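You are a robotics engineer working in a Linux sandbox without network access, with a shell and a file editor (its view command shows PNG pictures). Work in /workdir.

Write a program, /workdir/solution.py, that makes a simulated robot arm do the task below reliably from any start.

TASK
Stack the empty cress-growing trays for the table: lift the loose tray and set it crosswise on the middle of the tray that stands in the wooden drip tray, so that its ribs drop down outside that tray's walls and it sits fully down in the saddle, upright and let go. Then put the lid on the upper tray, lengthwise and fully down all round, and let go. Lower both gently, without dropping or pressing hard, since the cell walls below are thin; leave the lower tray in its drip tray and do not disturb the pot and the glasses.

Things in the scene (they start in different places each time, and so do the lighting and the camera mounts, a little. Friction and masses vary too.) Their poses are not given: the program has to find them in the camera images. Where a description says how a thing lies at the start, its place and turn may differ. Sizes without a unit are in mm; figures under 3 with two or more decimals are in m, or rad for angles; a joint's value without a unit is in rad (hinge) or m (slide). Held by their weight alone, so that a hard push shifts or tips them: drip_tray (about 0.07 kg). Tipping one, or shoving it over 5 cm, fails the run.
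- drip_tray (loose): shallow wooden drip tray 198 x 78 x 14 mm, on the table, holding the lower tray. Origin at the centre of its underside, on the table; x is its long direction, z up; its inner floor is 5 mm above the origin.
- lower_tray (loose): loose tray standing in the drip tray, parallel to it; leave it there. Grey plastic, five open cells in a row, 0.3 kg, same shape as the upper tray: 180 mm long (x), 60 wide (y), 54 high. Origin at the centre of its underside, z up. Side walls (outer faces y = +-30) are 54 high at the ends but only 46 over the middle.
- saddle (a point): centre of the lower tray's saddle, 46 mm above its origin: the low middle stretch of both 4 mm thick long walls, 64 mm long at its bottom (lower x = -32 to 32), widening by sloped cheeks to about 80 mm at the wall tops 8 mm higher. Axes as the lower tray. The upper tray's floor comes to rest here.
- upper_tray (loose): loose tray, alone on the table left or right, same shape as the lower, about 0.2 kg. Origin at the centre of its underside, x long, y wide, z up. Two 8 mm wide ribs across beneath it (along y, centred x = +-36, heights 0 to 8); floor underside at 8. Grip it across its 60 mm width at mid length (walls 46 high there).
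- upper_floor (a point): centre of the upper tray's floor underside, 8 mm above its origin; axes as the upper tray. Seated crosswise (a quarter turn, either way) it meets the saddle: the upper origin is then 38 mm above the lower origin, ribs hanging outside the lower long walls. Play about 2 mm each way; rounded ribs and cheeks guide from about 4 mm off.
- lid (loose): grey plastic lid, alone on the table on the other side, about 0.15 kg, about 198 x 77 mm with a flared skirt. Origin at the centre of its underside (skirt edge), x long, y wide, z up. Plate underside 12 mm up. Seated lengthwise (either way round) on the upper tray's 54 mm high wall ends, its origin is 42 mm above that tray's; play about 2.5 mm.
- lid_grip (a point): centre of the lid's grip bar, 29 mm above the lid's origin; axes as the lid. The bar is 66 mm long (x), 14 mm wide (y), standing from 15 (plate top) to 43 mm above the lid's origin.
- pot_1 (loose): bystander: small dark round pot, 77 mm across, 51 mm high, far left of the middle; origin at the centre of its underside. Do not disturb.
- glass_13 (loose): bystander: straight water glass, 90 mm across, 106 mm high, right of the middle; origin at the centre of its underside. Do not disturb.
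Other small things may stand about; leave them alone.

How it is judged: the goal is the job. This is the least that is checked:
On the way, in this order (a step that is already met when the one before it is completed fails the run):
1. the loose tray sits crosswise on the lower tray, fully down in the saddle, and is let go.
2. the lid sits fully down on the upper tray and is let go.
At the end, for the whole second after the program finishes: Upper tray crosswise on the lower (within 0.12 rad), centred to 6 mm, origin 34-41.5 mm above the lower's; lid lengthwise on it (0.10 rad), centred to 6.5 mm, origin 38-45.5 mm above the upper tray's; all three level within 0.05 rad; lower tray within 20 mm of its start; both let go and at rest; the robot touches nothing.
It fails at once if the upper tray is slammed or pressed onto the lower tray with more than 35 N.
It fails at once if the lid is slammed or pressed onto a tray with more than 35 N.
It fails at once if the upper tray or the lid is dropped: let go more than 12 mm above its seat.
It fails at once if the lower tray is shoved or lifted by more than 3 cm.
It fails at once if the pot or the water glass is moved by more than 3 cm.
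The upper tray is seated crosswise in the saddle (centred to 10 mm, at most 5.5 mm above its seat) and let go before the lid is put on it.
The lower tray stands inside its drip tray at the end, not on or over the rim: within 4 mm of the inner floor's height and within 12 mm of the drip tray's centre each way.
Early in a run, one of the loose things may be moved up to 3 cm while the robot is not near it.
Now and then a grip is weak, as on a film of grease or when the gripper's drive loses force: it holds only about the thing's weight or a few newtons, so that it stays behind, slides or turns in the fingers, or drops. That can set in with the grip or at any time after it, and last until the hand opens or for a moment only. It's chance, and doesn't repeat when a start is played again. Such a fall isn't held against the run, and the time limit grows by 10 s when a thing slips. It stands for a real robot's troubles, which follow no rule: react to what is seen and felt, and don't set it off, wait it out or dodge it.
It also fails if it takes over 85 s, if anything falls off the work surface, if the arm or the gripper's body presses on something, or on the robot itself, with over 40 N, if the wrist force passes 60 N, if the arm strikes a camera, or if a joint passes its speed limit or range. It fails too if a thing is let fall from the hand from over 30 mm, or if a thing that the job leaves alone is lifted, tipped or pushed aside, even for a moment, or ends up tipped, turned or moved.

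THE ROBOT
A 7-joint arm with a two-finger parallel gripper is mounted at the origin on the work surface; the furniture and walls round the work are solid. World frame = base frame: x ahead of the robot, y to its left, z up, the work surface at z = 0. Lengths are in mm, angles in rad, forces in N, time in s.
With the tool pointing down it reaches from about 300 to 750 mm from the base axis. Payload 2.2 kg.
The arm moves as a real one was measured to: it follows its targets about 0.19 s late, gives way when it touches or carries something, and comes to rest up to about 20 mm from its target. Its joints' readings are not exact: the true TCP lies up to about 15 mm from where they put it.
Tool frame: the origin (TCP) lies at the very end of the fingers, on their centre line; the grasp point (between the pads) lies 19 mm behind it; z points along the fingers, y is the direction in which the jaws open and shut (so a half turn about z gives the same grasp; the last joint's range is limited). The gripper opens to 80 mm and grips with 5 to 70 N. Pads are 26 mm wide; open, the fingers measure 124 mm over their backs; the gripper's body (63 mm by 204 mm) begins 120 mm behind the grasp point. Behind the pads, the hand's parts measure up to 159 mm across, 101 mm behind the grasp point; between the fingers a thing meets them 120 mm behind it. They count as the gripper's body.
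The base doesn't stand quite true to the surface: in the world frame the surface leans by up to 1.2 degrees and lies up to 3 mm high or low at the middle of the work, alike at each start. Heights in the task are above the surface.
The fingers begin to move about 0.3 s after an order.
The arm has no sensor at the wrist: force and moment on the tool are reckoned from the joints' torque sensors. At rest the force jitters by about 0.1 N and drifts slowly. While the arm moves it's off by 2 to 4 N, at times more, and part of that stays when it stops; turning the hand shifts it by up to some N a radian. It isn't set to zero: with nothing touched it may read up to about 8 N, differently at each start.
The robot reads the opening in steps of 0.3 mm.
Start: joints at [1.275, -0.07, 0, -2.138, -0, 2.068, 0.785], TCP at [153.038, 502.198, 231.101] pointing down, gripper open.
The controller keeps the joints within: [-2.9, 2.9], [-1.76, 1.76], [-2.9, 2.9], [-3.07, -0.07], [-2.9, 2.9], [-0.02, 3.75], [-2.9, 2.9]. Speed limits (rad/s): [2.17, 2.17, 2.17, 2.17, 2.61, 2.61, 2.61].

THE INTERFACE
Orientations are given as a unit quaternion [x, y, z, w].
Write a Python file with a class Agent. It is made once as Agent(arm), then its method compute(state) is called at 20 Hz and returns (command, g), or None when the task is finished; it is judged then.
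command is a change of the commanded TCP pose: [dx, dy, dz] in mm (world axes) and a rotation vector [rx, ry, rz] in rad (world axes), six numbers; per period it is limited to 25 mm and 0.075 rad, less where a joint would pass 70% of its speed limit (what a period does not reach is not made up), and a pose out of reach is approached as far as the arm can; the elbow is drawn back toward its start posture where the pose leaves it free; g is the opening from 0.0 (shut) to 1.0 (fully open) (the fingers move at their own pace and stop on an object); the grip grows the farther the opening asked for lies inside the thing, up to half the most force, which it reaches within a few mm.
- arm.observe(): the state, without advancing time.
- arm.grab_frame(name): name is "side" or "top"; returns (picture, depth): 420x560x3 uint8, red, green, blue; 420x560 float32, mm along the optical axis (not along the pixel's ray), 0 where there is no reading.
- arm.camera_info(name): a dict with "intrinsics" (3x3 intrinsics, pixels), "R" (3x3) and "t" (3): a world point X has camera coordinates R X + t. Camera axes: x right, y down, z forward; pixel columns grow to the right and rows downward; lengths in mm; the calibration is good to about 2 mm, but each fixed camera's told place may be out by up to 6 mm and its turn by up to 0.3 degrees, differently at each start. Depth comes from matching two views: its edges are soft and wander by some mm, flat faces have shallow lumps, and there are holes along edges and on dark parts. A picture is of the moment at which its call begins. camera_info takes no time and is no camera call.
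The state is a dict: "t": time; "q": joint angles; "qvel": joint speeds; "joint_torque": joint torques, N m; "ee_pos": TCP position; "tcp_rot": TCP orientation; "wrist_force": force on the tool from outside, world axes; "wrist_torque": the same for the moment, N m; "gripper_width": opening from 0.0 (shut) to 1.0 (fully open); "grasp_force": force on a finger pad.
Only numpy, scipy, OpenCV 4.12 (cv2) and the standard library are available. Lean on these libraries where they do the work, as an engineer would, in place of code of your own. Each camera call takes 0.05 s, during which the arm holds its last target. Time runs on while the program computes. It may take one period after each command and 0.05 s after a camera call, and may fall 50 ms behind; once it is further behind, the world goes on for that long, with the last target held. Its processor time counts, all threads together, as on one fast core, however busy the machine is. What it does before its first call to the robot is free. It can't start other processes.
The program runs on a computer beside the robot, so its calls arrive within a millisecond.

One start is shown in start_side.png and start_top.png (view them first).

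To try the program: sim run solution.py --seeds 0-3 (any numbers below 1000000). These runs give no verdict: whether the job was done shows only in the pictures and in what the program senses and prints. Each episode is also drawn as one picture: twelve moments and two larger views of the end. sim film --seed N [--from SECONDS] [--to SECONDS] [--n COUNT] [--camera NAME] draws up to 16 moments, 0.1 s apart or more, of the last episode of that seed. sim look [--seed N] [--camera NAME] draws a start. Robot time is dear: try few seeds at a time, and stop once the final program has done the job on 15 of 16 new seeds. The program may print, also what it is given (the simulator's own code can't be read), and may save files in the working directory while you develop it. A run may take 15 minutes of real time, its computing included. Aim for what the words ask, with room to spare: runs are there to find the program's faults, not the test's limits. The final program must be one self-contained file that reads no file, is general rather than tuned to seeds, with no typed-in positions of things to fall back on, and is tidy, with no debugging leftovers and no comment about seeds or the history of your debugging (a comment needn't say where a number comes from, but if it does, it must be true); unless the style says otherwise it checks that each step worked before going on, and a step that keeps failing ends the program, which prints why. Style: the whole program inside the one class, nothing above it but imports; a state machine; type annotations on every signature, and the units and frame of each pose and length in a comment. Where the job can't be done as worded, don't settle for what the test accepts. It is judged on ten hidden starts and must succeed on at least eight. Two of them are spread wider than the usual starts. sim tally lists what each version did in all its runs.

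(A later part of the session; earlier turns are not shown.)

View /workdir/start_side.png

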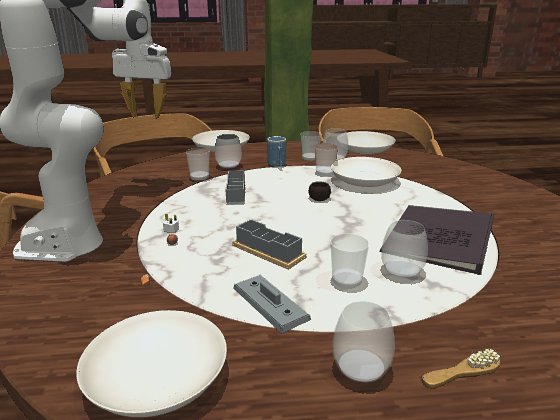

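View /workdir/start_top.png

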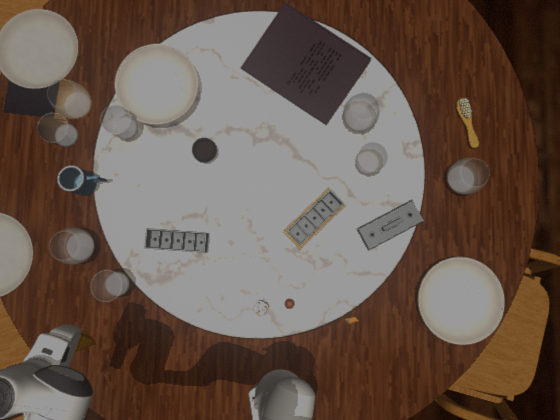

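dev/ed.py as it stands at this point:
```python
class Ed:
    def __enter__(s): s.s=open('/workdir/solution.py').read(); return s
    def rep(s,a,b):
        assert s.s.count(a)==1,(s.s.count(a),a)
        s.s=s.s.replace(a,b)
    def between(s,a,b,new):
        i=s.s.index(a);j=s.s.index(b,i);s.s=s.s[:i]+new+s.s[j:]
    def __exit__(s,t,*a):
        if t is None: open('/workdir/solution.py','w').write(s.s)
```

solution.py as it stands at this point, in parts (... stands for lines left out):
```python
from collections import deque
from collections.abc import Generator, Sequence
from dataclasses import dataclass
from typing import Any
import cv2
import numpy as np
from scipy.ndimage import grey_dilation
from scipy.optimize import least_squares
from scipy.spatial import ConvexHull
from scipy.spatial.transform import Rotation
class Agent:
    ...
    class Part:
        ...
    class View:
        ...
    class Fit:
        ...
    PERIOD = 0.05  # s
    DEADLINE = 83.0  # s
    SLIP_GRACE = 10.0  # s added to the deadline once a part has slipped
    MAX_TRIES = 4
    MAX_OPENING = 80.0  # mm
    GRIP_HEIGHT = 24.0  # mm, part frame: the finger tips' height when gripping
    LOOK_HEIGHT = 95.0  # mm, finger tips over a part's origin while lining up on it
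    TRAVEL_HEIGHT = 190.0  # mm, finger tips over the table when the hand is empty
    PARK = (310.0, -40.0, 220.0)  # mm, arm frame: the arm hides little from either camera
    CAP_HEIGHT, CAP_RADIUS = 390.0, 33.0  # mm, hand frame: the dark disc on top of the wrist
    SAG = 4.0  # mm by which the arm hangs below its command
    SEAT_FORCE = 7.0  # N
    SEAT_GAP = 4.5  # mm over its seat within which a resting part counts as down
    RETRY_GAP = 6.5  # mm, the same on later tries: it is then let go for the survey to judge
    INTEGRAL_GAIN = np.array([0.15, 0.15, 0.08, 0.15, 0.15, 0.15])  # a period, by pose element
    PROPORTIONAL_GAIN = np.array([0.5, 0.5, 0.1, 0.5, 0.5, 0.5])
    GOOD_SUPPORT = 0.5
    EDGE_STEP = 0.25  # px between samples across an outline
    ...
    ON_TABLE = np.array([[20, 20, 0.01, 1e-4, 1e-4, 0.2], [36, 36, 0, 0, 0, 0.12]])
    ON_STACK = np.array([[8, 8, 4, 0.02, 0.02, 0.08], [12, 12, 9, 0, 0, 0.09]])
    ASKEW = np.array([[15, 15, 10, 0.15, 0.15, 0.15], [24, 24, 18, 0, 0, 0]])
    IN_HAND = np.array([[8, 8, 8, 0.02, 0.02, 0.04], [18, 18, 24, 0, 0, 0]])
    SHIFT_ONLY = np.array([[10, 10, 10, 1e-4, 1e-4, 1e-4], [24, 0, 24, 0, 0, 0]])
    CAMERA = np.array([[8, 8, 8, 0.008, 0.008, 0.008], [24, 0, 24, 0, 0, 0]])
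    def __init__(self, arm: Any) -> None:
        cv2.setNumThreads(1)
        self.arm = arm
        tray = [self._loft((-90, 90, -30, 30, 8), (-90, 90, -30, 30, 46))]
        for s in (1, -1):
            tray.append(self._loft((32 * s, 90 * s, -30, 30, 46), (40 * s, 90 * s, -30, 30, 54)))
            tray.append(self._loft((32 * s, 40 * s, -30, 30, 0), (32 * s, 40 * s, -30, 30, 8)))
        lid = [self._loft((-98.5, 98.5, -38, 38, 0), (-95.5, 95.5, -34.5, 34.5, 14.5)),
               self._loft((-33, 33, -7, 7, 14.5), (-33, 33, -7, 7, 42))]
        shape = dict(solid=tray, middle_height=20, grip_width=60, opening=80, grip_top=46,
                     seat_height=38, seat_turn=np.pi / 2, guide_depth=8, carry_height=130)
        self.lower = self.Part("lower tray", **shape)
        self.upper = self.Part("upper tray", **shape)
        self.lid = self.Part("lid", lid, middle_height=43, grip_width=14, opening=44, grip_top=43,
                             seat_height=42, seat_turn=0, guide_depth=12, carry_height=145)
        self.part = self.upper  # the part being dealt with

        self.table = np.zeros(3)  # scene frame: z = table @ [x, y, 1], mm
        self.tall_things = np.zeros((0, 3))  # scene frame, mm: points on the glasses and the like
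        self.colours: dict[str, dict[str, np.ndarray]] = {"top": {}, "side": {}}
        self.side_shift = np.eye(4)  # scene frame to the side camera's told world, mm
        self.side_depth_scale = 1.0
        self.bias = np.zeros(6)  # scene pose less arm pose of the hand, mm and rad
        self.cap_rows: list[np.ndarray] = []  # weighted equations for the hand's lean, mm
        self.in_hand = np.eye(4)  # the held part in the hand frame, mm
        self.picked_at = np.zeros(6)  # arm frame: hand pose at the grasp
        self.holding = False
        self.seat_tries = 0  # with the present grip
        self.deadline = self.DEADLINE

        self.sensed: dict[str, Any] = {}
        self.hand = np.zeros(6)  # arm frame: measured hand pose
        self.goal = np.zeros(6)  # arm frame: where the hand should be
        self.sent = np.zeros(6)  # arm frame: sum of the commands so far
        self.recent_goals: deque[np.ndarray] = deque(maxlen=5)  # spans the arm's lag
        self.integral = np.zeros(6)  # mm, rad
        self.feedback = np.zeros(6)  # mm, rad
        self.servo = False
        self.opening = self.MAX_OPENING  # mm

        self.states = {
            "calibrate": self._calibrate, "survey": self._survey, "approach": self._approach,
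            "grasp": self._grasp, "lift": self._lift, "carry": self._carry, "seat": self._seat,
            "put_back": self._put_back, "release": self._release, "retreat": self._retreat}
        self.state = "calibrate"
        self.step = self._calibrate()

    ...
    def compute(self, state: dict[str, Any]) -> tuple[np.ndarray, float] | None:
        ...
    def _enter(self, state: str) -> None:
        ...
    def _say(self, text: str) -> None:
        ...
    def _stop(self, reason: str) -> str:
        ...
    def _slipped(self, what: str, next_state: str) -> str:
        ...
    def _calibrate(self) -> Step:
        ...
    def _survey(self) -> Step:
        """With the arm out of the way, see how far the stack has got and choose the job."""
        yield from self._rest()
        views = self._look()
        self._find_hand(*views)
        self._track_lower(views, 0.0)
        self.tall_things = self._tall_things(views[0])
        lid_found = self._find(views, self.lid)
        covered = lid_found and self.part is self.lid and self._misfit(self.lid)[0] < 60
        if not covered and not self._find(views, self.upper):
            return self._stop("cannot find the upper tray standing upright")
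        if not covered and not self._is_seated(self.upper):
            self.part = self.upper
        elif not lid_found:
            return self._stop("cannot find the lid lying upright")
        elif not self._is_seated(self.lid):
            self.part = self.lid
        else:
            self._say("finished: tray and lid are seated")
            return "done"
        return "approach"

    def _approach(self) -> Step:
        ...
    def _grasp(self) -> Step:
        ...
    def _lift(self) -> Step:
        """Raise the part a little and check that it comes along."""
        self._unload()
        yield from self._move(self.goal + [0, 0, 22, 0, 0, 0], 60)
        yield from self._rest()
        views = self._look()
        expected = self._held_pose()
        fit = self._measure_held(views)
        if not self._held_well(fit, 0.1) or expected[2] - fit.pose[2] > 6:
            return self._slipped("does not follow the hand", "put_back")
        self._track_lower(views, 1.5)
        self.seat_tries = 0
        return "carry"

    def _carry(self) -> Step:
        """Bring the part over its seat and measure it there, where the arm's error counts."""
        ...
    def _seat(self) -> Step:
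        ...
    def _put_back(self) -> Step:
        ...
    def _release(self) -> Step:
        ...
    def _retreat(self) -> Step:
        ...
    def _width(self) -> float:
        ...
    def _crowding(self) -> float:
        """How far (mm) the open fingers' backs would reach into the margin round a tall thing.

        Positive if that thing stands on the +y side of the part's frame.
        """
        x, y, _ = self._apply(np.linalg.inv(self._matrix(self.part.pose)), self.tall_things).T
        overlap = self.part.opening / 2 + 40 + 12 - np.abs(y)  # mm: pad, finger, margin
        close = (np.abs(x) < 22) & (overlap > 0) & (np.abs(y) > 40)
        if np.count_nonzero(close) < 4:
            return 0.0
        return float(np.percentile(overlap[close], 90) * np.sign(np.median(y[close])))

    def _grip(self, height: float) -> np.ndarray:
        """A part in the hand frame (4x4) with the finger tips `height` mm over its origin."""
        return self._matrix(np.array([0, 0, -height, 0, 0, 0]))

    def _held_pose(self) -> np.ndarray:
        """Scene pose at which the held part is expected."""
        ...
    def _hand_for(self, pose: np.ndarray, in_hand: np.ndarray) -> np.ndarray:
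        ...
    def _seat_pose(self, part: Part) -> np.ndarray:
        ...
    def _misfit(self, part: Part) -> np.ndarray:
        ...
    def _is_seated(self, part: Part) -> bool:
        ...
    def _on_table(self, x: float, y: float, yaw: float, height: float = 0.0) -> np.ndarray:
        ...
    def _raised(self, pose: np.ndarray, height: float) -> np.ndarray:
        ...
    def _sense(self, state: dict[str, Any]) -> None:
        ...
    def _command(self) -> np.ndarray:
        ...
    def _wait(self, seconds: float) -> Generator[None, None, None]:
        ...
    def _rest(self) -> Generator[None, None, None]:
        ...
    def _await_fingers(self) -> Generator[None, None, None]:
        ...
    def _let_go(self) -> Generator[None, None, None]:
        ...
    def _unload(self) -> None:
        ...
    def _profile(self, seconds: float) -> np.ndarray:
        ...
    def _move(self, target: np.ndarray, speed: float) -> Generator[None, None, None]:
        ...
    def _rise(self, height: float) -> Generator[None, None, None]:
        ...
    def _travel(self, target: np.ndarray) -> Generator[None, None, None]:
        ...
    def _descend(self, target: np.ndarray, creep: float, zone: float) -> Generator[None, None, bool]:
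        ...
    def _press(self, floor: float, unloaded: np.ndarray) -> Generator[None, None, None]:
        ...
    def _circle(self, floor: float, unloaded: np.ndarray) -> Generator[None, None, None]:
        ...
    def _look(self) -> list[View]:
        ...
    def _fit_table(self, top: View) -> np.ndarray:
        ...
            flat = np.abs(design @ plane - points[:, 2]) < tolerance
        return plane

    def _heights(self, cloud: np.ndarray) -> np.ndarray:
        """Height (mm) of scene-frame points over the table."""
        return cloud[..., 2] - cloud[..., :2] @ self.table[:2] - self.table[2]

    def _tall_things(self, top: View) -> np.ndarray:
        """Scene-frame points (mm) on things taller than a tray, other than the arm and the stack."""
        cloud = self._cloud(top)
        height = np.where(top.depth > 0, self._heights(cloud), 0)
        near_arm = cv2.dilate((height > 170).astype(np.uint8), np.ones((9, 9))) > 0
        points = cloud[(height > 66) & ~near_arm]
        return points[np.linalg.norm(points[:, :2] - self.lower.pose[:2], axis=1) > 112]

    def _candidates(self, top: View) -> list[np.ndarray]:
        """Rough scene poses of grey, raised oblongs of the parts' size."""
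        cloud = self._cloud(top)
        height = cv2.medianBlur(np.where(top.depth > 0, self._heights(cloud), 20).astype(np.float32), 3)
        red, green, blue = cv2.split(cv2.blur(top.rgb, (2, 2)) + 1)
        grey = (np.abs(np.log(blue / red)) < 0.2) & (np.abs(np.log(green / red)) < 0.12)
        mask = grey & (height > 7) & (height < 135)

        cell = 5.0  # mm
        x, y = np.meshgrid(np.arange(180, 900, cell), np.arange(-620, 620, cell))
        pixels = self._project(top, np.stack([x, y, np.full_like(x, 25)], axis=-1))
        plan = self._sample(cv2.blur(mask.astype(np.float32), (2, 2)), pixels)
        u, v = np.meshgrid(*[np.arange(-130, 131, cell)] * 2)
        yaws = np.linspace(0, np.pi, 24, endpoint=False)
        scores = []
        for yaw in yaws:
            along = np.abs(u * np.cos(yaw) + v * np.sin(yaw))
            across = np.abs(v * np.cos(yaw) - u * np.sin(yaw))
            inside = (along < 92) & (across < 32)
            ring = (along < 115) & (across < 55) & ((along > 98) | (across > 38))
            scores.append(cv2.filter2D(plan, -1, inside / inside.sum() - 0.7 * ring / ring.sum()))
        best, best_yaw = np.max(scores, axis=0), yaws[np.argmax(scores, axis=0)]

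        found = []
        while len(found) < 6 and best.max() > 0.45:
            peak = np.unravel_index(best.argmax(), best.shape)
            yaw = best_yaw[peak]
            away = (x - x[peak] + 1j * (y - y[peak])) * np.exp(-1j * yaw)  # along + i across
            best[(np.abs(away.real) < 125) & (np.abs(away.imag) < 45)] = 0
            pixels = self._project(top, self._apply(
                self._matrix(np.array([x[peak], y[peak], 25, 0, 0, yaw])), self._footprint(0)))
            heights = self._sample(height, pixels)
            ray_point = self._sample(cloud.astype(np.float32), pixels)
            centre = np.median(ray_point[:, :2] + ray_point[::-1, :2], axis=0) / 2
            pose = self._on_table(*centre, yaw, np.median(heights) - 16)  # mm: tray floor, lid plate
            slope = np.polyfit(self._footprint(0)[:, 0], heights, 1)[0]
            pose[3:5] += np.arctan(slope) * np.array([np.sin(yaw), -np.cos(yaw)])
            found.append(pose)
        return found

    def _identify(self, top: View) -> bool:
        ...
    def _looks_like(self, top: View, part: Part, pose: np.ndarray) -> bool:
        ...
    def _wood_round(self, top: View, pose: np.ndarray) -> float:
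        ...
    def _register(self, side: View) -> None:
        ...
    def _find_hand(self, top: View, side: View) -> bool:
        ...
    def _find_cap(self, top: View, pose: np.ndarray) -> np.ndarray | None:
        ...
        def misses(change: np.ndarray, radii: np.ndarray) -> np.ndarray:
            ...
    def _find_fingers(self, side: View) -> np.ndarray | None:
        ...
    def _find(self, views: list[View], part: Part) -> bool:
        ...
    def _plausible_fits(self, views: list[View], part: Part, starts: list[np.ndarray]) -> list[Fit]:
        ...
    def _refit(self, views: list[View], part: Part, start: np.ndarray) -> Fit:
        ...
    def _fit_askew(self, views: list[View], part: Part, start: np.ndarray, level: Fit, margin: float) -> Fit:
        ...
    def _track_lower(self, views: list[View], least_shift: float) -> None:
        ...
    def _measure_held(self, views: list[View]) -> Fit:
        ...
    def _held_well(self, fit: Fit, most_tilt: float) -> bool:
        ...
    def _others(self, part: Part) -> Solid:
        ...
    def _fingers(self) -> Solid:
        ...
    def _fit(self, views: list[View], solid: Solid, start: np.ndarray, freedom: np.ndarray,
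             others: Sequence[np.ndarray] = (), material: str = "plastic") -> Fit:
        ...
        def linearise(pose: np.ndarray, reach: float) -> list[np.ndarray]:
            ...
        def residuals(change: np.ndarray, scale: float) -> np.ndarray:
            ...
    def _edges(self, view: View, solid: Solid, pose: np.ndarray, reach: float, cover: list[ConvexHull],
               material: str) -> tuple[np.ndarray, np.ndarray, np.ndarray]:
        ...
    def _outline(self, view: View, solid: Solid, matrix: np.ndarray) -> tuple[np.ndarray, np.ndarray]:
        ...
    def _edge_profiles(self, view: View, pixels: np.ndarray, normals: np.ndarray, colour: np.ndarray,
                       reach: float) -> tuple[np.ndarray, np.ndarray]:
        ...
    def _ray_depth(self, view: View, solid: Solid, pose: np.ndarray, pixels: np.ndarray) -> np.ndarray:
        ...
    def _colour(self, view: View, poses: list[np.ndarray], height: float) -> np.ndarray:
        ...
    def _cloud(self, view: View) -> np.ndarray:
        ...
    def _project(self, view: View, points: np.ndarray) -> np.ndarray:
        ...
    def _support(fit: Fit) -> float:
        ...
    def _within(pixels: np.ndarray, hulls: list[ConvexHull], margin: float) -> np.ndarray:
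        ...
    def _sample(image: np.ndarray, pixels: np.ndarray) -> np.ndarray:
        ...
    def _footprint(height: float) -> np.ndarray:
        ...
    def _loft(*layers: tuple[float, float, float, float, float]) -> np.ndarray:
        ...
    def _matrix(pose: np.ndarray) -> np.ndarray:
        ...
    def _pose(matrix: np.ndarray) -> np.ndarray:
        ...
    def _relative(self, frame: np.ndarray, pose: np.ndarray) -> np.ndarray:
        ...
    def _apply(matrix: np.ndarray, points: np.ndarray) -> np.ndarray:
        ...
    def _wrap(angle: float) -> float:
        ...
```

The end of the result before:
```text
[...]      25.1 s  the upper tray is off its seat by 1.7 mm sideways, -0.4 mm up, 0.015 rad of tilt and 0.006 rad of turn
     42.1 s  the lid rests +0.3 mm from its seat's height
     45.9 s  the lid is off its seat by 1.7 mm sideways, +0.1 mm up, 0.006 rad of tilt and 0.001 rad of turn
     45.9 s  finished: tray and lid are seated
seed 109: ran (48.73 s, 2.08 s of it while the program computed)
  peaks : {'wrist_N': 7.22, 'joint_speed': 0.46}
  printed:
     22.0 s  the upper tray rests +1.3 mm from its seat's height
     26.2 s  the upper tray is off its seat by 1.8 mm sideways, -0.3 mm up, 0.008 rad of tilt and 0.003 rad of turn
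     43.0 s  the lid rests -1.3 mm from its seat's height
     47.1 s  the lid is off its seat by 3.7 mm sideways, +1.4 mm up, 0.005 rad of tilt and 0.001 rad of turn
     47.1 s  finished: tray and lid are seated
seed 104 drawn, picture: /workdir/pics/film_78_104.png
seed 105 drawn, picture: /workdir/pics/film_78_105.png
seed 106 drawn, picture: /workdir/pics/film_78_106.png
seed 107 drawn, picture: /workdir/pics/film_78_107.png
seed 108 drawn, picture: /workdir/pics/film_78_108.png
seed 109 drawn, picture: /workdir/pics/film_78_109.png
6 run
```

```bash
cd /workdir; sim run solution.py --seeds 110-115 | sed 's/(forces smoothed.*limit)//'; sim tally | tail -8
```

```text
seed 110: ran (52.86 s, 2.01 s of it while the program computed)
  peaks : {'wrist_N': 8.07, 'joint_speed': 0.49}
  printed:
     24.5 s  the upper tray rests +1.4 mm from its seat's height
     29.4 s  the upper tray is off its seat by 0.9 mm sideways, +0.3 mm up, 0.014 rad of tilt and 0.006 rad of turn
     46.6 s  the lid rests +1.0 mm from its seat's height
     51.3 s  the lid is off its seat by 0.9 mm sideways, +0.5 mm up, 0.006 rad of tilt and 0.014 rad of turn
     51.3 s  finished: tray and lid are seated
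seed 111: ran (84.31 s, 4.36 s of it while the program computed)
  peaks : {'wrist_N': 9.45, 'joint_speed': 0.62}
  printed:
     20.2 s  the upper tray rests +1.2 mm from its seat's height
     24.3 s  the upper tray is off its seat by 2.7 mm sideways, -0.2 mm up, 0.018 rad of tilt and 0.002 rad of turn
     40.1 s  the lid rests -4.6 mm from its seat's height
     44.0 s  the lid is off its seat by 12.9 mm sideways, +2.8 mm up, 0.218 rad of tilt and 0.040 rad of turn
     56.9 s  the lid rests +3.2 mm from its seat's height
     60.8 s  the lid is off its seat by 4.6 mm sideways, +8.7 mm up, 0.403 rad of tilt and 0.012 rad of turn
     74.1 s  the lid rests +0.1 mm from its seat's height
     78.0 s  the lid is off its seat by 14.7 mm sideways, +2.5 mm up, 0.139 rad of tilt and 0.029 rad of turn
     83.0 s  giving up: out of time in state 'grasp'
seed 112: ran (48.47 s, 2.32 s of it while the program computed)
  peaks : {'wrist_N': 9.98, 'joint_speed': 0.5}
  printed:
     22.6 s  the upper tray rests +1.8 mm from its seat's height
     26.5 s  the upper tray is off its seat by 2.4 mm sideways, -0.1 mm up, 0.018 rad of tilt and 0.005 rad of turn
     43.1 s  the lid rests -0.8 mm from its seat's height
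     46.8 s  the lid is off its seat by 1.6 mm sideways, -0.5 mm up, 0.005 rad of tilt and 0.004 rad of turn
     46.8 s  finished: tray and lid are seated
seed 113: ran (59.41 s, 2.36 s of it while the program computed)
  peaks : {'wrist_N': 7.1, 'joint_speed': 0.44}
  printed:
     13.7 s  the upper tray does not follow the hand
     31.3 s  the upper tray rests +1.2 mm from its seat's height
     37.0 s  the upper tray is off its seat by 2.0 mm sideways, -0.3 mm up, 0.003 rad of tilt and 0.000 rad of turn
     52.7 s  the lid rests -0.0 mm from its seat's height
     57.8 s  the lid is off its seat by 1.4 mm sideways, -0.6 mm up, 0.010 rad of tilt and 0.003 rad of turn
     57.8 s  finished: tray and lid are seated
seed 114: ran (56.31 s, 2.06 s of it while the program computed)
  peaks : {'wrist_N': 6.31, 'joint_speed': 0.48}
  printed:
     26.0 s  the upper tray rests +0.9 mm from its seat's height
     30.6 s  the upper tray is off its seat by 1.6 mm sideways, -0.0 mm up, 0.005 rad of tilt and 0.015 rad of turn
     50.3 s  the lid rests -0.6 mm from its seat's height
     54.7 s  the lid is off its seat by 1.2 mm sideways, +3.8 mm up, 0.006 rad of tilt and 0.001 rad of turn
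     54.7 s  finished: tray and lid are seated
seed 115: ran (51.47 s, 2.42 s of it while the program computed)
  peaks : {'wrist_N': 8.01, 'joint_speed': 0.45}
  printed:
     23.7 s  the upper tray rests -4.5 mm from its seat's height
     28.6 s  the upper tray is off its seat by 1.4 mm sideways, -1.3 mm up, 0.006 rad of tilt and 0.001 rad of turn
     45.6 s  the lid rests -1.9 mm from its seat's height
     49.7 s  the lid is off its seat by 1.1 mm sideways, -1.0 mm up, 0.004 rad of tilt and 0.005 rad of turn
     49.7 s  finished: tray and lid are seated
seed 110 drawn, picture: /workdir/pics/film_84_110.png
seed 111 drawn, picture: /workdir/pics/film_84_111.png
seed 112 drawn, picture: /workdir/pics/film_84_112.png
seed 113 drawn, picture: /workdir/pics/film_84_113.png
seed 114 drawn, picture: /workdir/pics/film_84_114.png
seed 115 drawn, picture: /workdir/pics/film_84_115.png
6 run
version 9, dev/wrap.py: 2 runs, on seeds 9,31; peak wrist force 8 N, highest fall 0 mm, largest shift of a thing to be left alone 1 mm
version 10, dev/inj_off.py: 2 runs, on seeds 12-13; peak wrist force 8 N, highest fall 0 mm, largest shift of a thing to be left alone 3 mm
version 11, dev/inj_off.py: 2 runs, on seeds 14-15; peak wrist force 8 N, highest fall 0 mm, largest shift of a thing to be left alone 3 mm
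version 12, dev/inj_drop.py: 4 runs, on seeds 16-19; peak wrist force 8 N, highest fall 61 mm, largest shift of a thing to be left alone 4 mm
version 13, dev/inj_drop.py: 6 runs, on seeds 16,19,21-22,26,30; peak wrist force 9 N, highest fall 103 mm, largest shift of a thing to be left alone 9 mm
version 14, dev/wrap.py: 2 runs, on seeds 23-24; peak wrist force 9 N, highest fall 1 mm, largest shift of a thing to be left alone 36 mm
version 15, dev/wrap.py: 2 runs, on seeds 24,100; peak wrist force 7 N, highest fall 0 mm, largest shift of a thing to be left alone 0 mm
version 16, solution.py as it stands: 16 runs, on seeds 100-115; peak wrist force 10 N, highest fall 3 mm, largest shift of a thing to be left alone 9 mm
```

View /workdir/pics/film_84_111.png

```bash
cd /workdir; sim film --seed 111 --from 35 --to 44 --n 12 --camera side; python3 - <<'E'
import cv2,glob,numpy as np
t=[]
for s in range(100,116):
    im=cv2.imread(sorted(glob.glob(f'pics/film_*_{s}.png'))[0] if s!=100 else 'pics/film_71_100.png')
    c=cv2.resize(im[830:970,810:1020],None,fx=2.3,fy=2.3,interpolation=cv2.INTER_CUBIC);cv2.putText(c,str(s),(5,25),0,.8,(0,0,255),2);t.append(c)
cv2.imwrite('pics/ends.png',np.vstack([np.hstack(t[i:i+4]) for i in range(0,16,4)]))
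E
```

View /workdir/pics/ends.png

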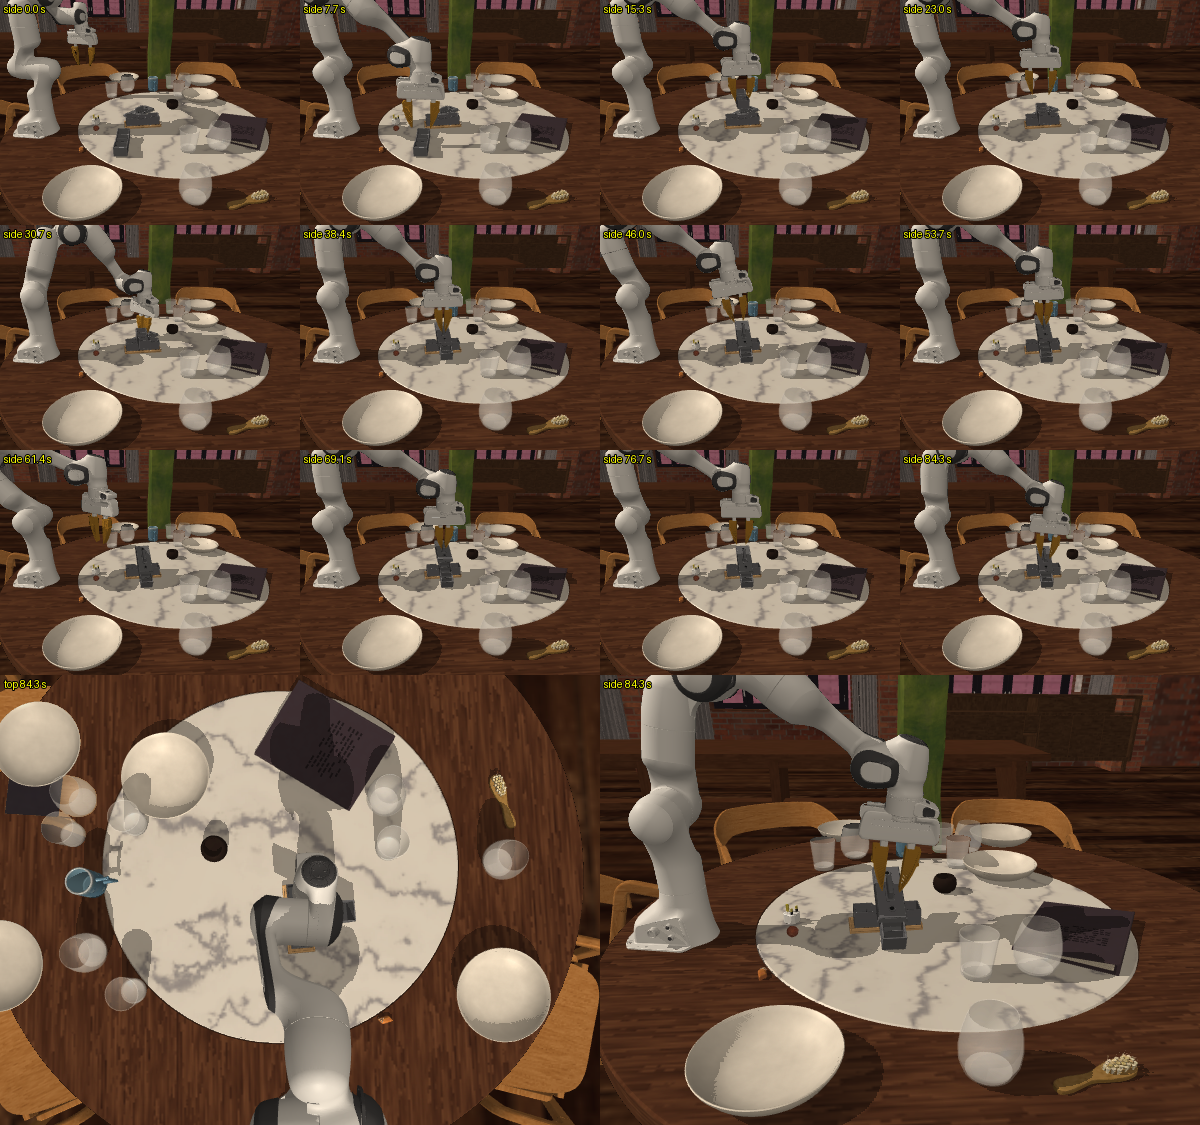

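```text
picture: /workdir/pics/part_0_111.png
```

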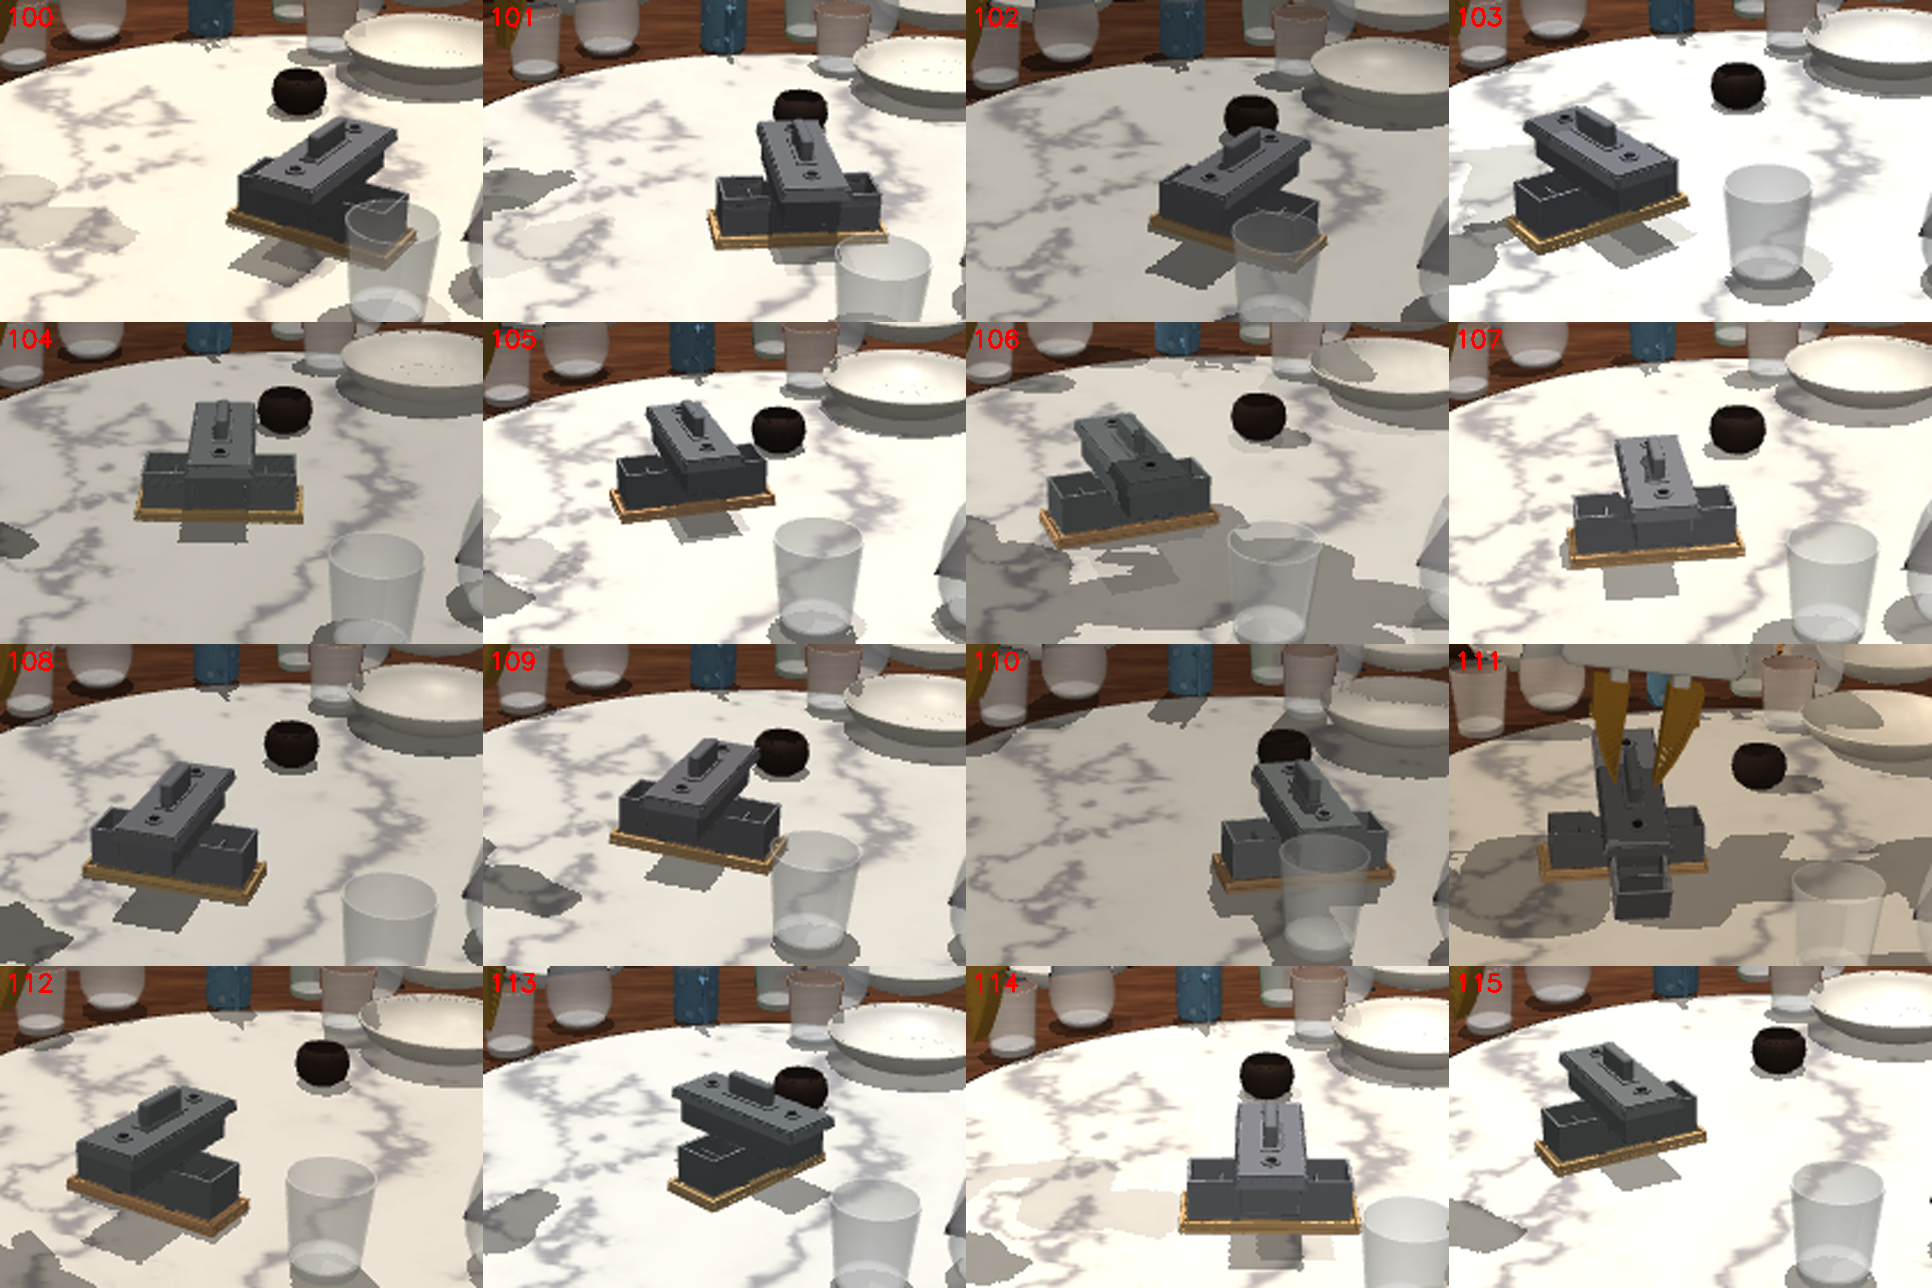

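```bash
cd /workdir; sim film --seed 111 --from 37.5 --to 42 --n 9 --camera side; python3 - <<'E'
import cv2,glob,os,numpy as np
f=max(glob.glob('pics/part_*_111.png'),key=os.path.getmtime);im=cv2.imread(f);print(f,im.shape)
cv2.imwrite('pics/a.png',im)
E
```

View /workdir/pics/a.png

```text
picture: /workdir/pics/part_1_111.png
pics/part_1_111.png (900, 1200, 3)
```

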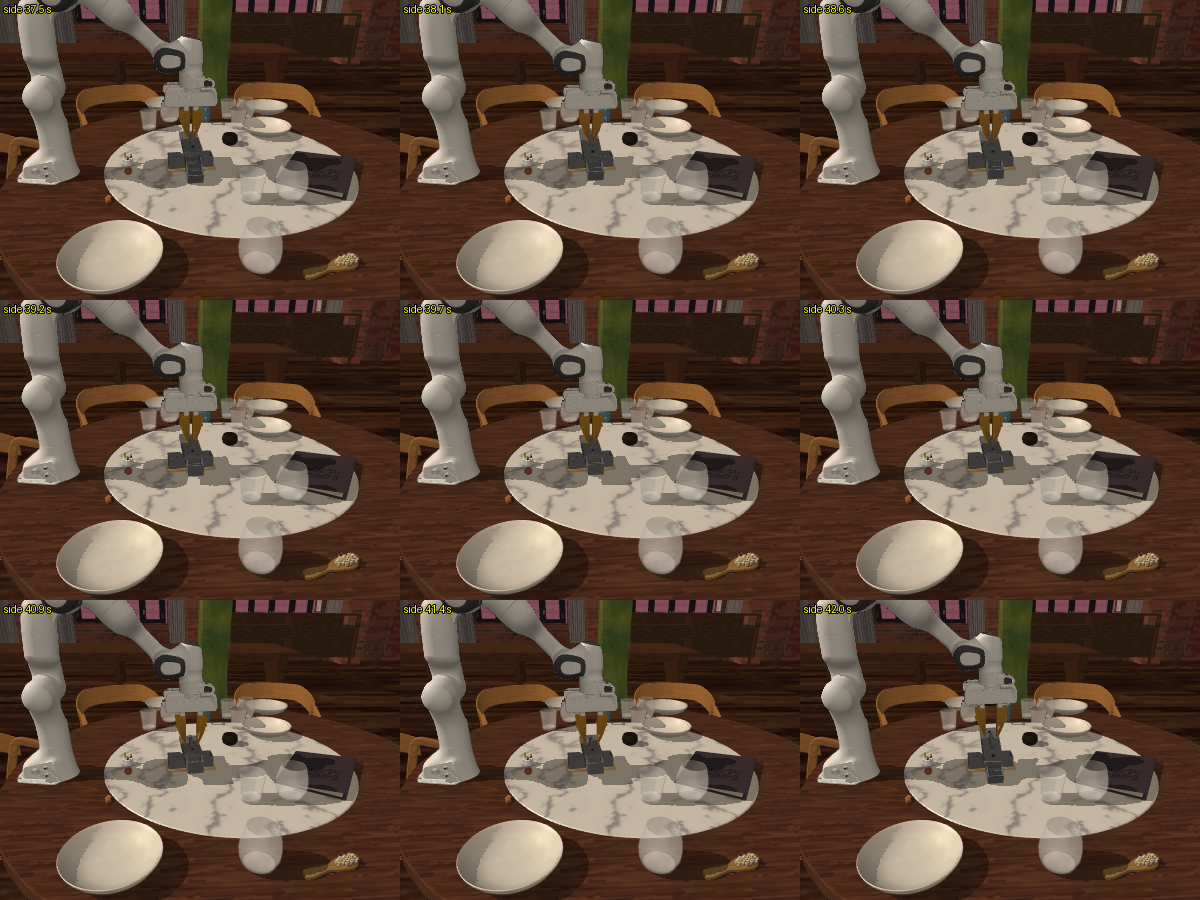

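```bash
cd /workdir; cat > dev/crop.py <<'E'
import cv2,glob,os,sys,numpy as np
f=max(glob.glob('pics/part_*_111.png'),key=os.path.getmtime);im=cv2.imread(f);print(f,im.shape)
x0,x1,y0,y1=map(float,sys.argv[2:6]);n=int(sys.argv[6]);w=im.shape[1]//n;h=w*3//4;t=[]
for r in range(im.shape[0]//h):
    row=[]
    for c in range(n):
        T=im[r*h:(r+1)*h,c*w:(c+1)*w];C=cv2.resize(T[int(y0*h):int(y1*h),int(x0*w):int(x1*w)],(420,420),interpolation=cv2.INTER_CUBIC)
        C=(255*(C/255.)**.7).astype(np.uint8);C[:28,:140]=cv2.resize(T[:14,:70],(140,28));row.append(C)
    t.append(np.hstack(row))
cv2.imwrite(sys.argv[1],np.vstack(t))
E
sim film --seed 111 --from 28 --to 37 --n 12 --camera side; python3 dev/crop.py pics/a.png .32 .65 .25 .69 4
sim film --seed 111 --from 24 --to 37 --n 12 --camera top; python3 dev/crop.py pics/b.png .2 .7 .2 .86 4
```

View /workdir/pics/a.png

View /workdir/pics/b.png

```text
picture: /workdir/pics/part_2_111.png
pics/part_2_111.png (675, 1200, 3)
picture: /workdir/pics/part_3_111.png
pics/part_3_111.png (675, 1200, 3)
```

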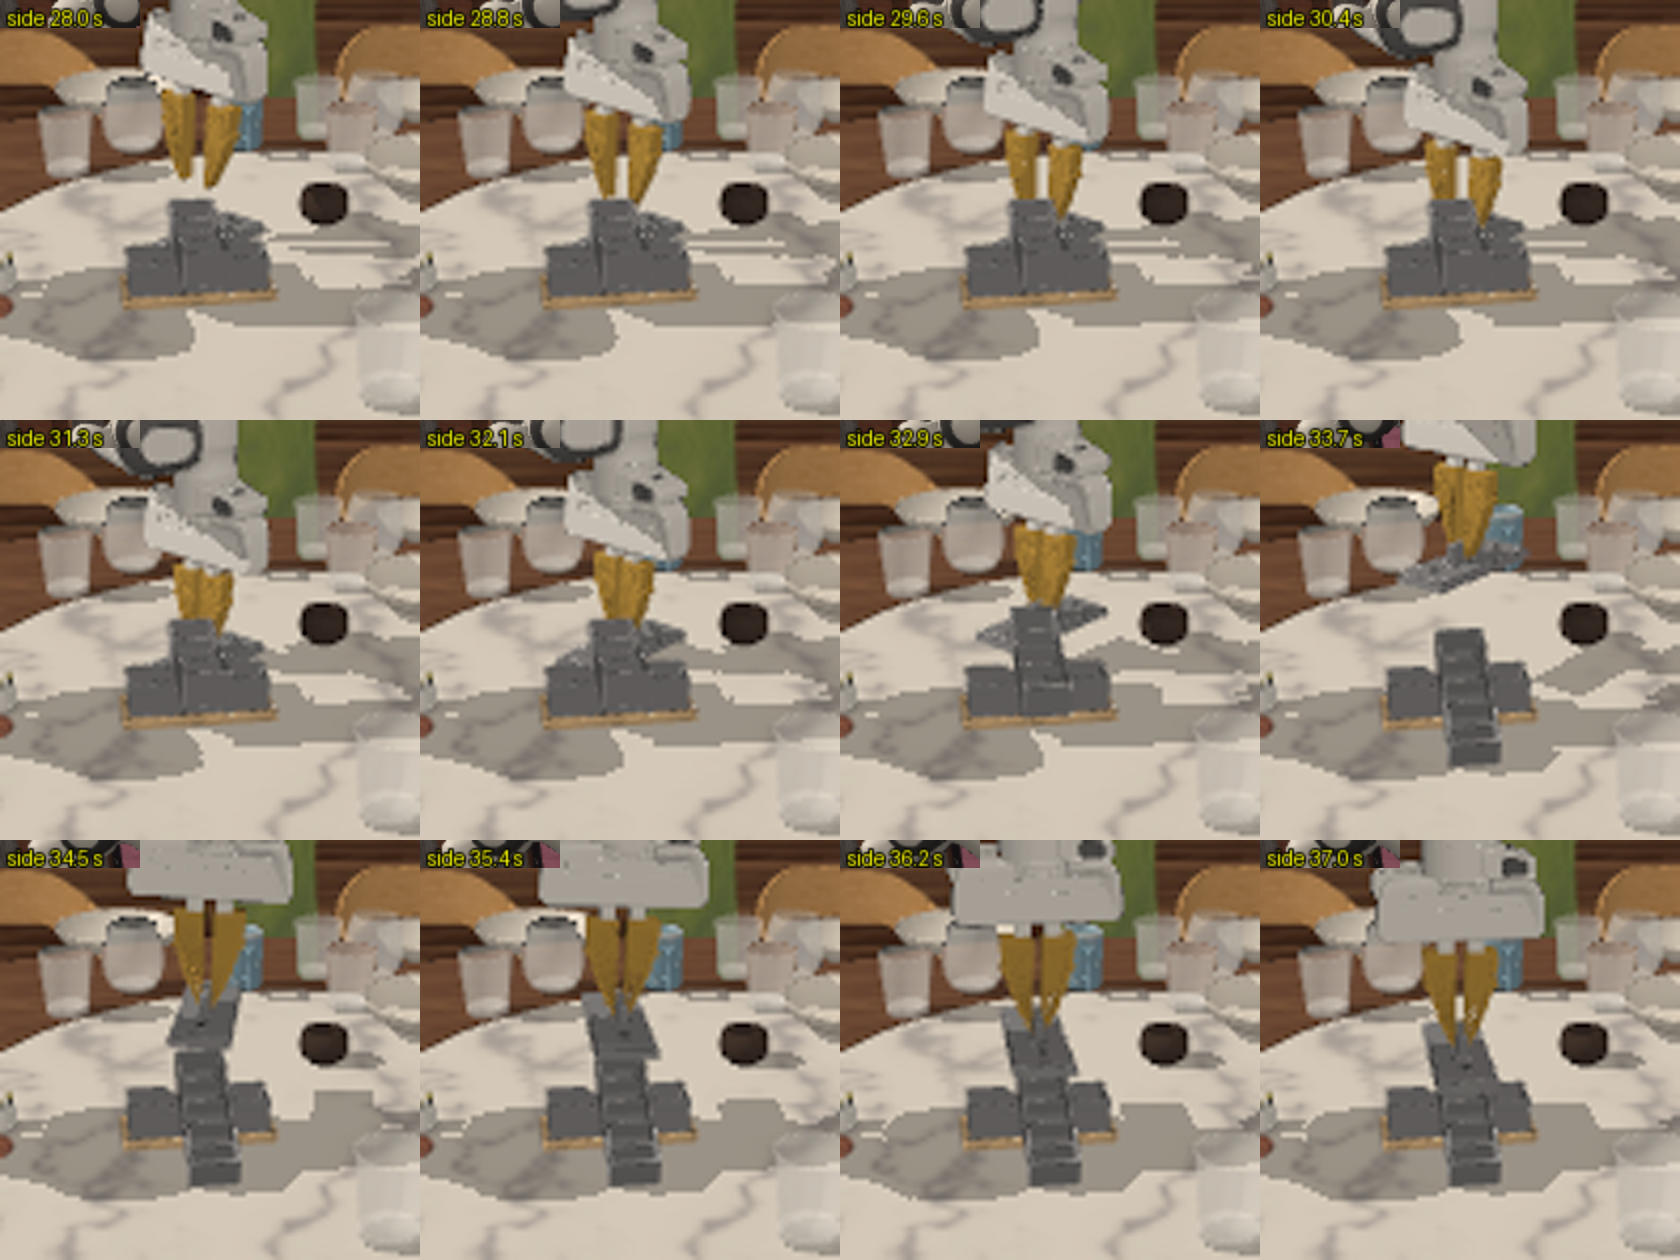

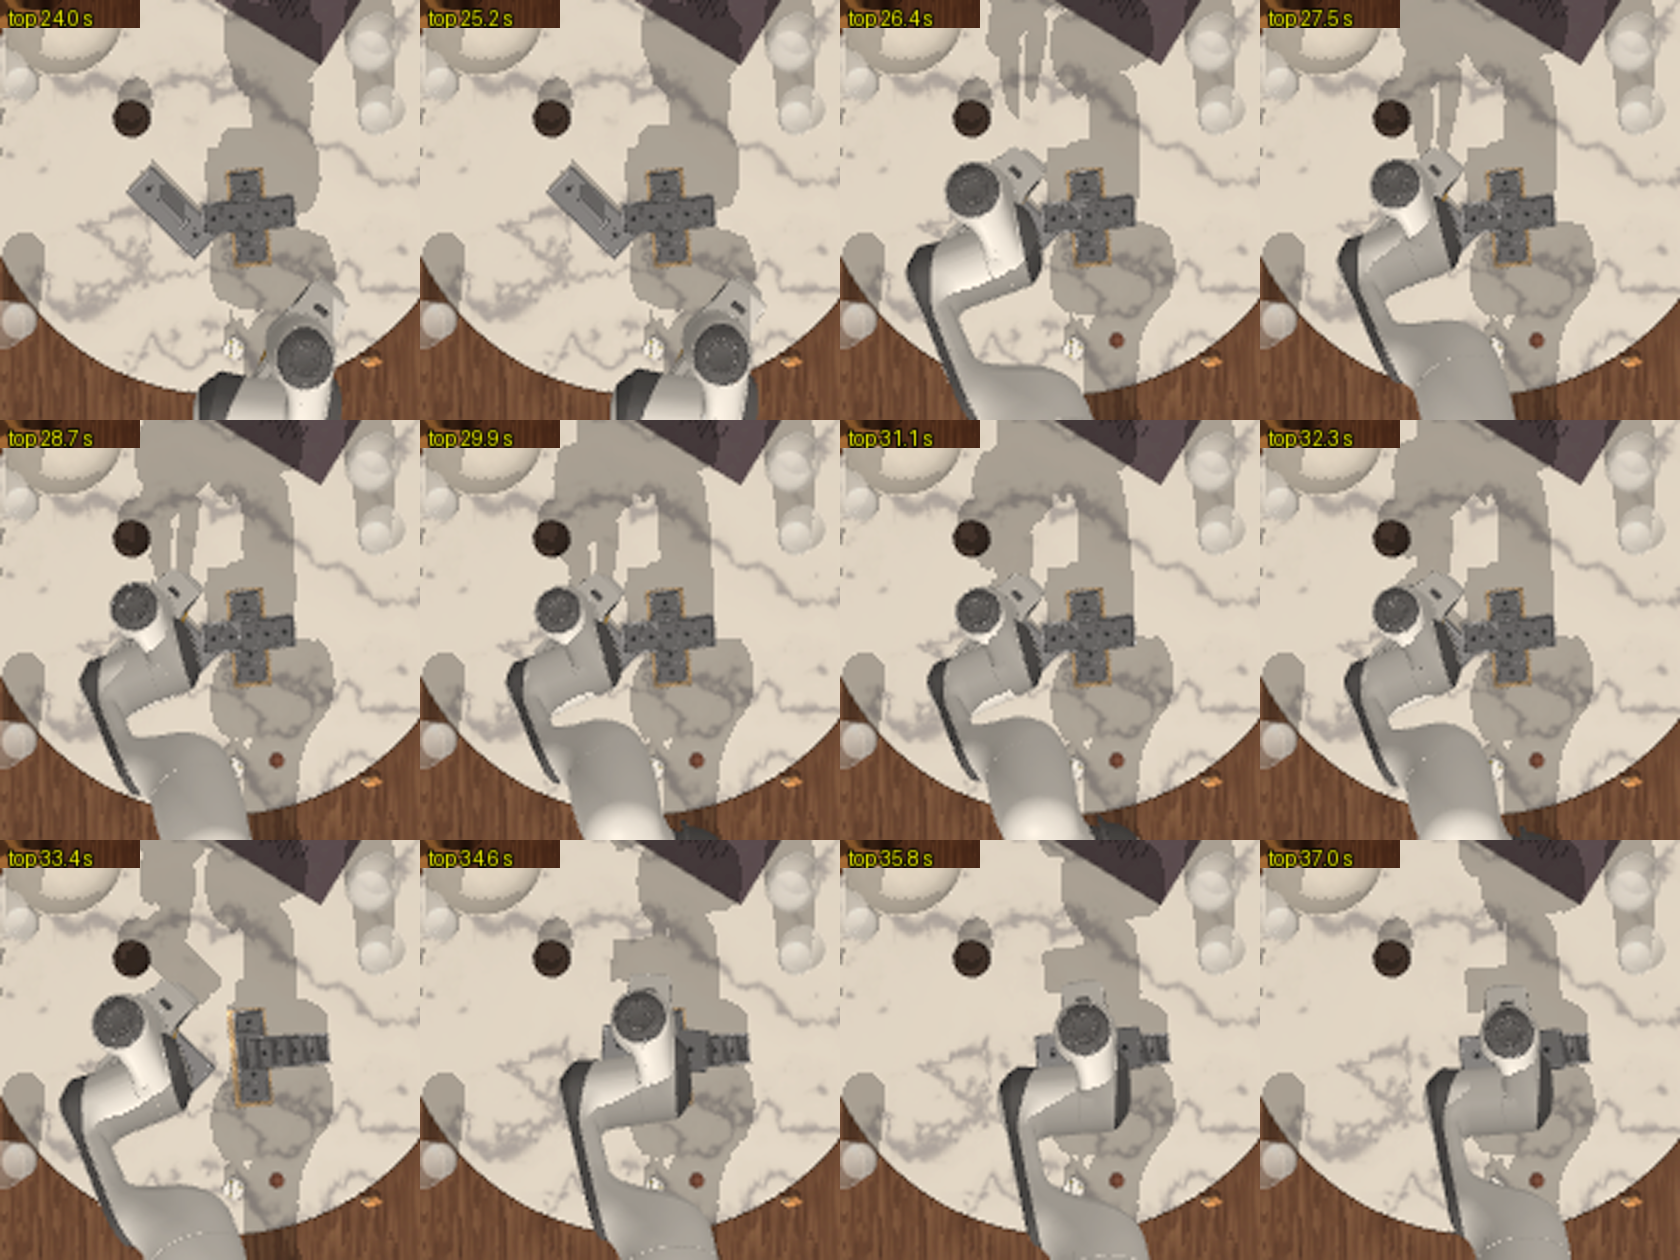

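```bash
cd /workdir; cp solution.py dev/v16.py; cd dev; cat bench.py | head -30; ls ../data/s | head -3; python3 - <<'E'
from ed import Ed
with Ed() as e:
    e.rep("        self.tall_things = np.zeros((0, 3))  # scene frame, mm: points on the glasses and the like\n",
          "        self.things = np.zeros((0, 3))  # scene frame, mm: points on whatever stands on the table\n")
    e.rep("self.tall_things = self._tall_things(views[0])","self.things = self._things(views[0])")
    e.between("    def _tall_things(","    def _candidates(",'''    def _things(self, top: View) -> np.ndarray:
        """Scene-frame points (mm) on everything that stands up from the table, other than the arm."""
        cloud = self._cloud(top)
        height = np.where(top.depth > 0, self._heights(cloud), 0)
        near_arm = cv2.dilate((height > 170).astype(np.uint8), np.ones((9, 9))) > 0
        return cloud[(height > 15) & ~near_arm]

''')
    e.rep('''        x, y, _ = self._apply(np.linalg.inv(self._matrix(self.part.pose)), self.tall_things).T
''','''        tall = self.things[self._heights(self.things) > 66]  # mm: taller than a tray
        if not self._lid_is_low():  # only then can the stack itself be in the fingers' way
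            tall = tall[np.linalg.norm(tall[:, :2] - self.lower.pose[:2], axis=1) > 112]
        x, y, _ = self._apply(np.linalg.inv(self._matrix(self.part.pose)), tall).T
''')
    e.rep('''    def _grip(self, height''','''    def _lid_is_low(self) -> bool:
        """Whether the lid is the job and is still beside the stack, below the upper tray."""
        return self.part is self.lid and bool(self.lid.pose[2] < self.upper.pose[2])

    def _way_out(self) -> np.ndarray:
        """The least level shift (scene frame, mm and rad) that frees the lid to rise.

        The upper tray's ends overhang the table, and the lid may lie partly under one of them.
        """
        to_lid = np.linalg.inv(self._matrix(self.lid.pose))
        half_size = np.array([99, 39])  # mm, the lid's plan
        plan = np.array([[x, y, 8] for x in range(-90, 91, 10) for y in range(-30, 31, 10)])  # mm, part frame
        tray = self._apply(to_lid @ self._matrix(self.upper.pose), plan)[:, :2]
        things = self._apply(to_lid, self.things[::3])[:, :2]
        distance = np.max(np.abs(things) - half_size, axis=1)
        things = things[(distance > 10) & (distance < 90)]  # mm: near the lid, but not on it
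        shifts = np.stack(np.meshgrid(*[np.arange(-75, 76, 5.0)] * 2), axis=-1).reshape(-1, 2)  # mm, lid frame

        def intrusion(points: np.ndarray, margin: float) -> np.ndarray:
            gaps = np.max(np.abs(points - shifts[:, None]) - half_size, axis=2)
            return margin - gaps.min(axis=1, initial=margin)

        cost = np.linalg.norm(shifts, axis=1) + 10 * intrusion(tray, 18) + 10 * intrusion(things, 10)
        return np.r_[shifts[np.argmin(cost)] @ to_lid[:2, :2], 0, 0, 0, 0]

    def _grip(self, height''')
    e.rep('''"""Raise the part a little and check that it comes along."""''','''"""Raise the part a little, check that it comes along, and draw it clear of the stack."""''')
    e.rep('''        self._track_lower(views, 1.5)
''','''        self._track_lower(views, 1.5)
        if self._lid_is_low() and (shift := self._way_out()).any():
            self._say(f"drawing the lid {np.linalg.norm(shift):.0f} mm clear of the upper tray's end")
            self.picked_at += shift
            yield from self._move(self.goal + shift, 60)
''')
    e.rep("self.picked_at = np.zeros(6)  # arm frame: hand pose at the grasp","self.picked_at = np.zeros(6)  # arm frame: hand pose that sets the part down again")
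E
grep -n tall_things ../solution.py *.py
```

```text
from rp import *
from multiprocessing import Pool
def one(f):
    d=pickle.load(open(f,'rb'));a=Agent(Arm(d));a._sense(d['s']);t=time.process_time()
    top,side=a._look();a.table=a._fit_table(top)
    if not a._identify(top): return f[7:-4]+' FAIL',None,None
    a._register(side);t=time.process_time()-t;o='%5s %.1fs'%(f[7:-4],t);ims=[];S=[]
    for p in(a.lower,a.upper,a.lid):
        fs=[a._fit([v],p.solid,p.pose,a.ON_TABLE*[[1],[0]],a._others(p)) for v in(top,side)]
        a._looks_like(top,p,p.pose)
        dd=(fs[1].pose-fs[0].pose)
        o+=' | %4d %4d  %.2f %.2f d %4.1f %4.1f %3d'%(*p.pose[:2],fs[0].support,fs[1].support,dd[0],dd[1],dd[5]*1e3);S.append([fs[0].support,fs[1].support,abs(dd[0]),abs(dd[1])])
        ims.append([draw(a,v,p.solid,p.pose,w=50,f=3) for v in(top,side)])
    return o,np.hstack([i[k] for k in(0,1) for i in ims]),S
if __name__=='__main__':
    R=Pool(4).map(one,sorted(glob.glob('data/s/*.pkl')))
    for r in R: print(r[0])
    S=np.array([r[2] for r in R if r[2]]).reshape(-1,4);print('mean',S.mean(0),'min',S.min(0),'max',S.max(0))
    W=sorted([r for r in R if r[2]],key=lambda r:np.array(r[2])[:,:2].min())[:5];print([w[0][:5] for w in W])
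    cv2.imwrite('pics/a.png',np.vstack([w[1] for w in W]))
1400.pkl
1651.pkl
1895.pkl
inj_drop.py:109:        self.tall_things = np.zeros((0, 3))  # scene frame, mm: points on the glasses and the like
inj_drop.py:191:        self.tall_things = self._tall_things(views[0])
inj_drop.py:368:        x, y, _ = self._apply(np.linalg.inv(self._matrix(self.part.pose)), self.tall_things).T
inj_drop.py:626:    def _tall_things(self, top: View) -> np.ndarray:
inj_off.py:109:        self.tall_things = np.zeros((0, 3))  # scene frame, mm: points on the glasses and the like
inj_off.py:191:        self.tall_things = self._tall_things(views[0])
inj_off.py:368:        x, y, _ = self._apply(np.linalg.inv(self._matrix(self.part.pose)), self.tall_things).T
inj_off.py:626:    def _tall_things(self, top: View) -> np.ndarray:
v1.py:105:        self.tall_things = np.zeros((0, 3))  # scene frame, mm: points on the glasses and the like
v1.py:186:        self.tall_things = self._tall_things(views[0])
v1.py:344:        x, y, _ = self._apply(np.linalg.inv(self._matrix(self.part.pose)), self.tall_things).T
v1.py:575:    def _tall_things(self, top: View) -> np.ndarray:
v16.py:109:        self.tall_things = np.zeros((0, 3))  # scene frame, mm: points on the glasses and the like
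v16.py:191:        self.tall_things = self._tall_things(views[0])
v16.py:368:        x, y, _ = self._apply(np.linalg.inv(self._matrix(self.part.pose)), self.tall_things).T
v16.py:626:    def _tall_things(self, top: View) -> np.ndarray:
wrap.py:109:        self.tall_things = np.zeros((0, 3))  # scene frame, mm: points on the glasses and the like
wrap.py:191:        self.tall_things = self._tall_things(views[0])
wrap.py:368:        x, y, _ = self._apply(np.linalg.inv(self._matrix(self.part.pose)), self.tall_things).T
wrap.py:626:    def _tall_things(self, top: View) -> np.ndarray:
```

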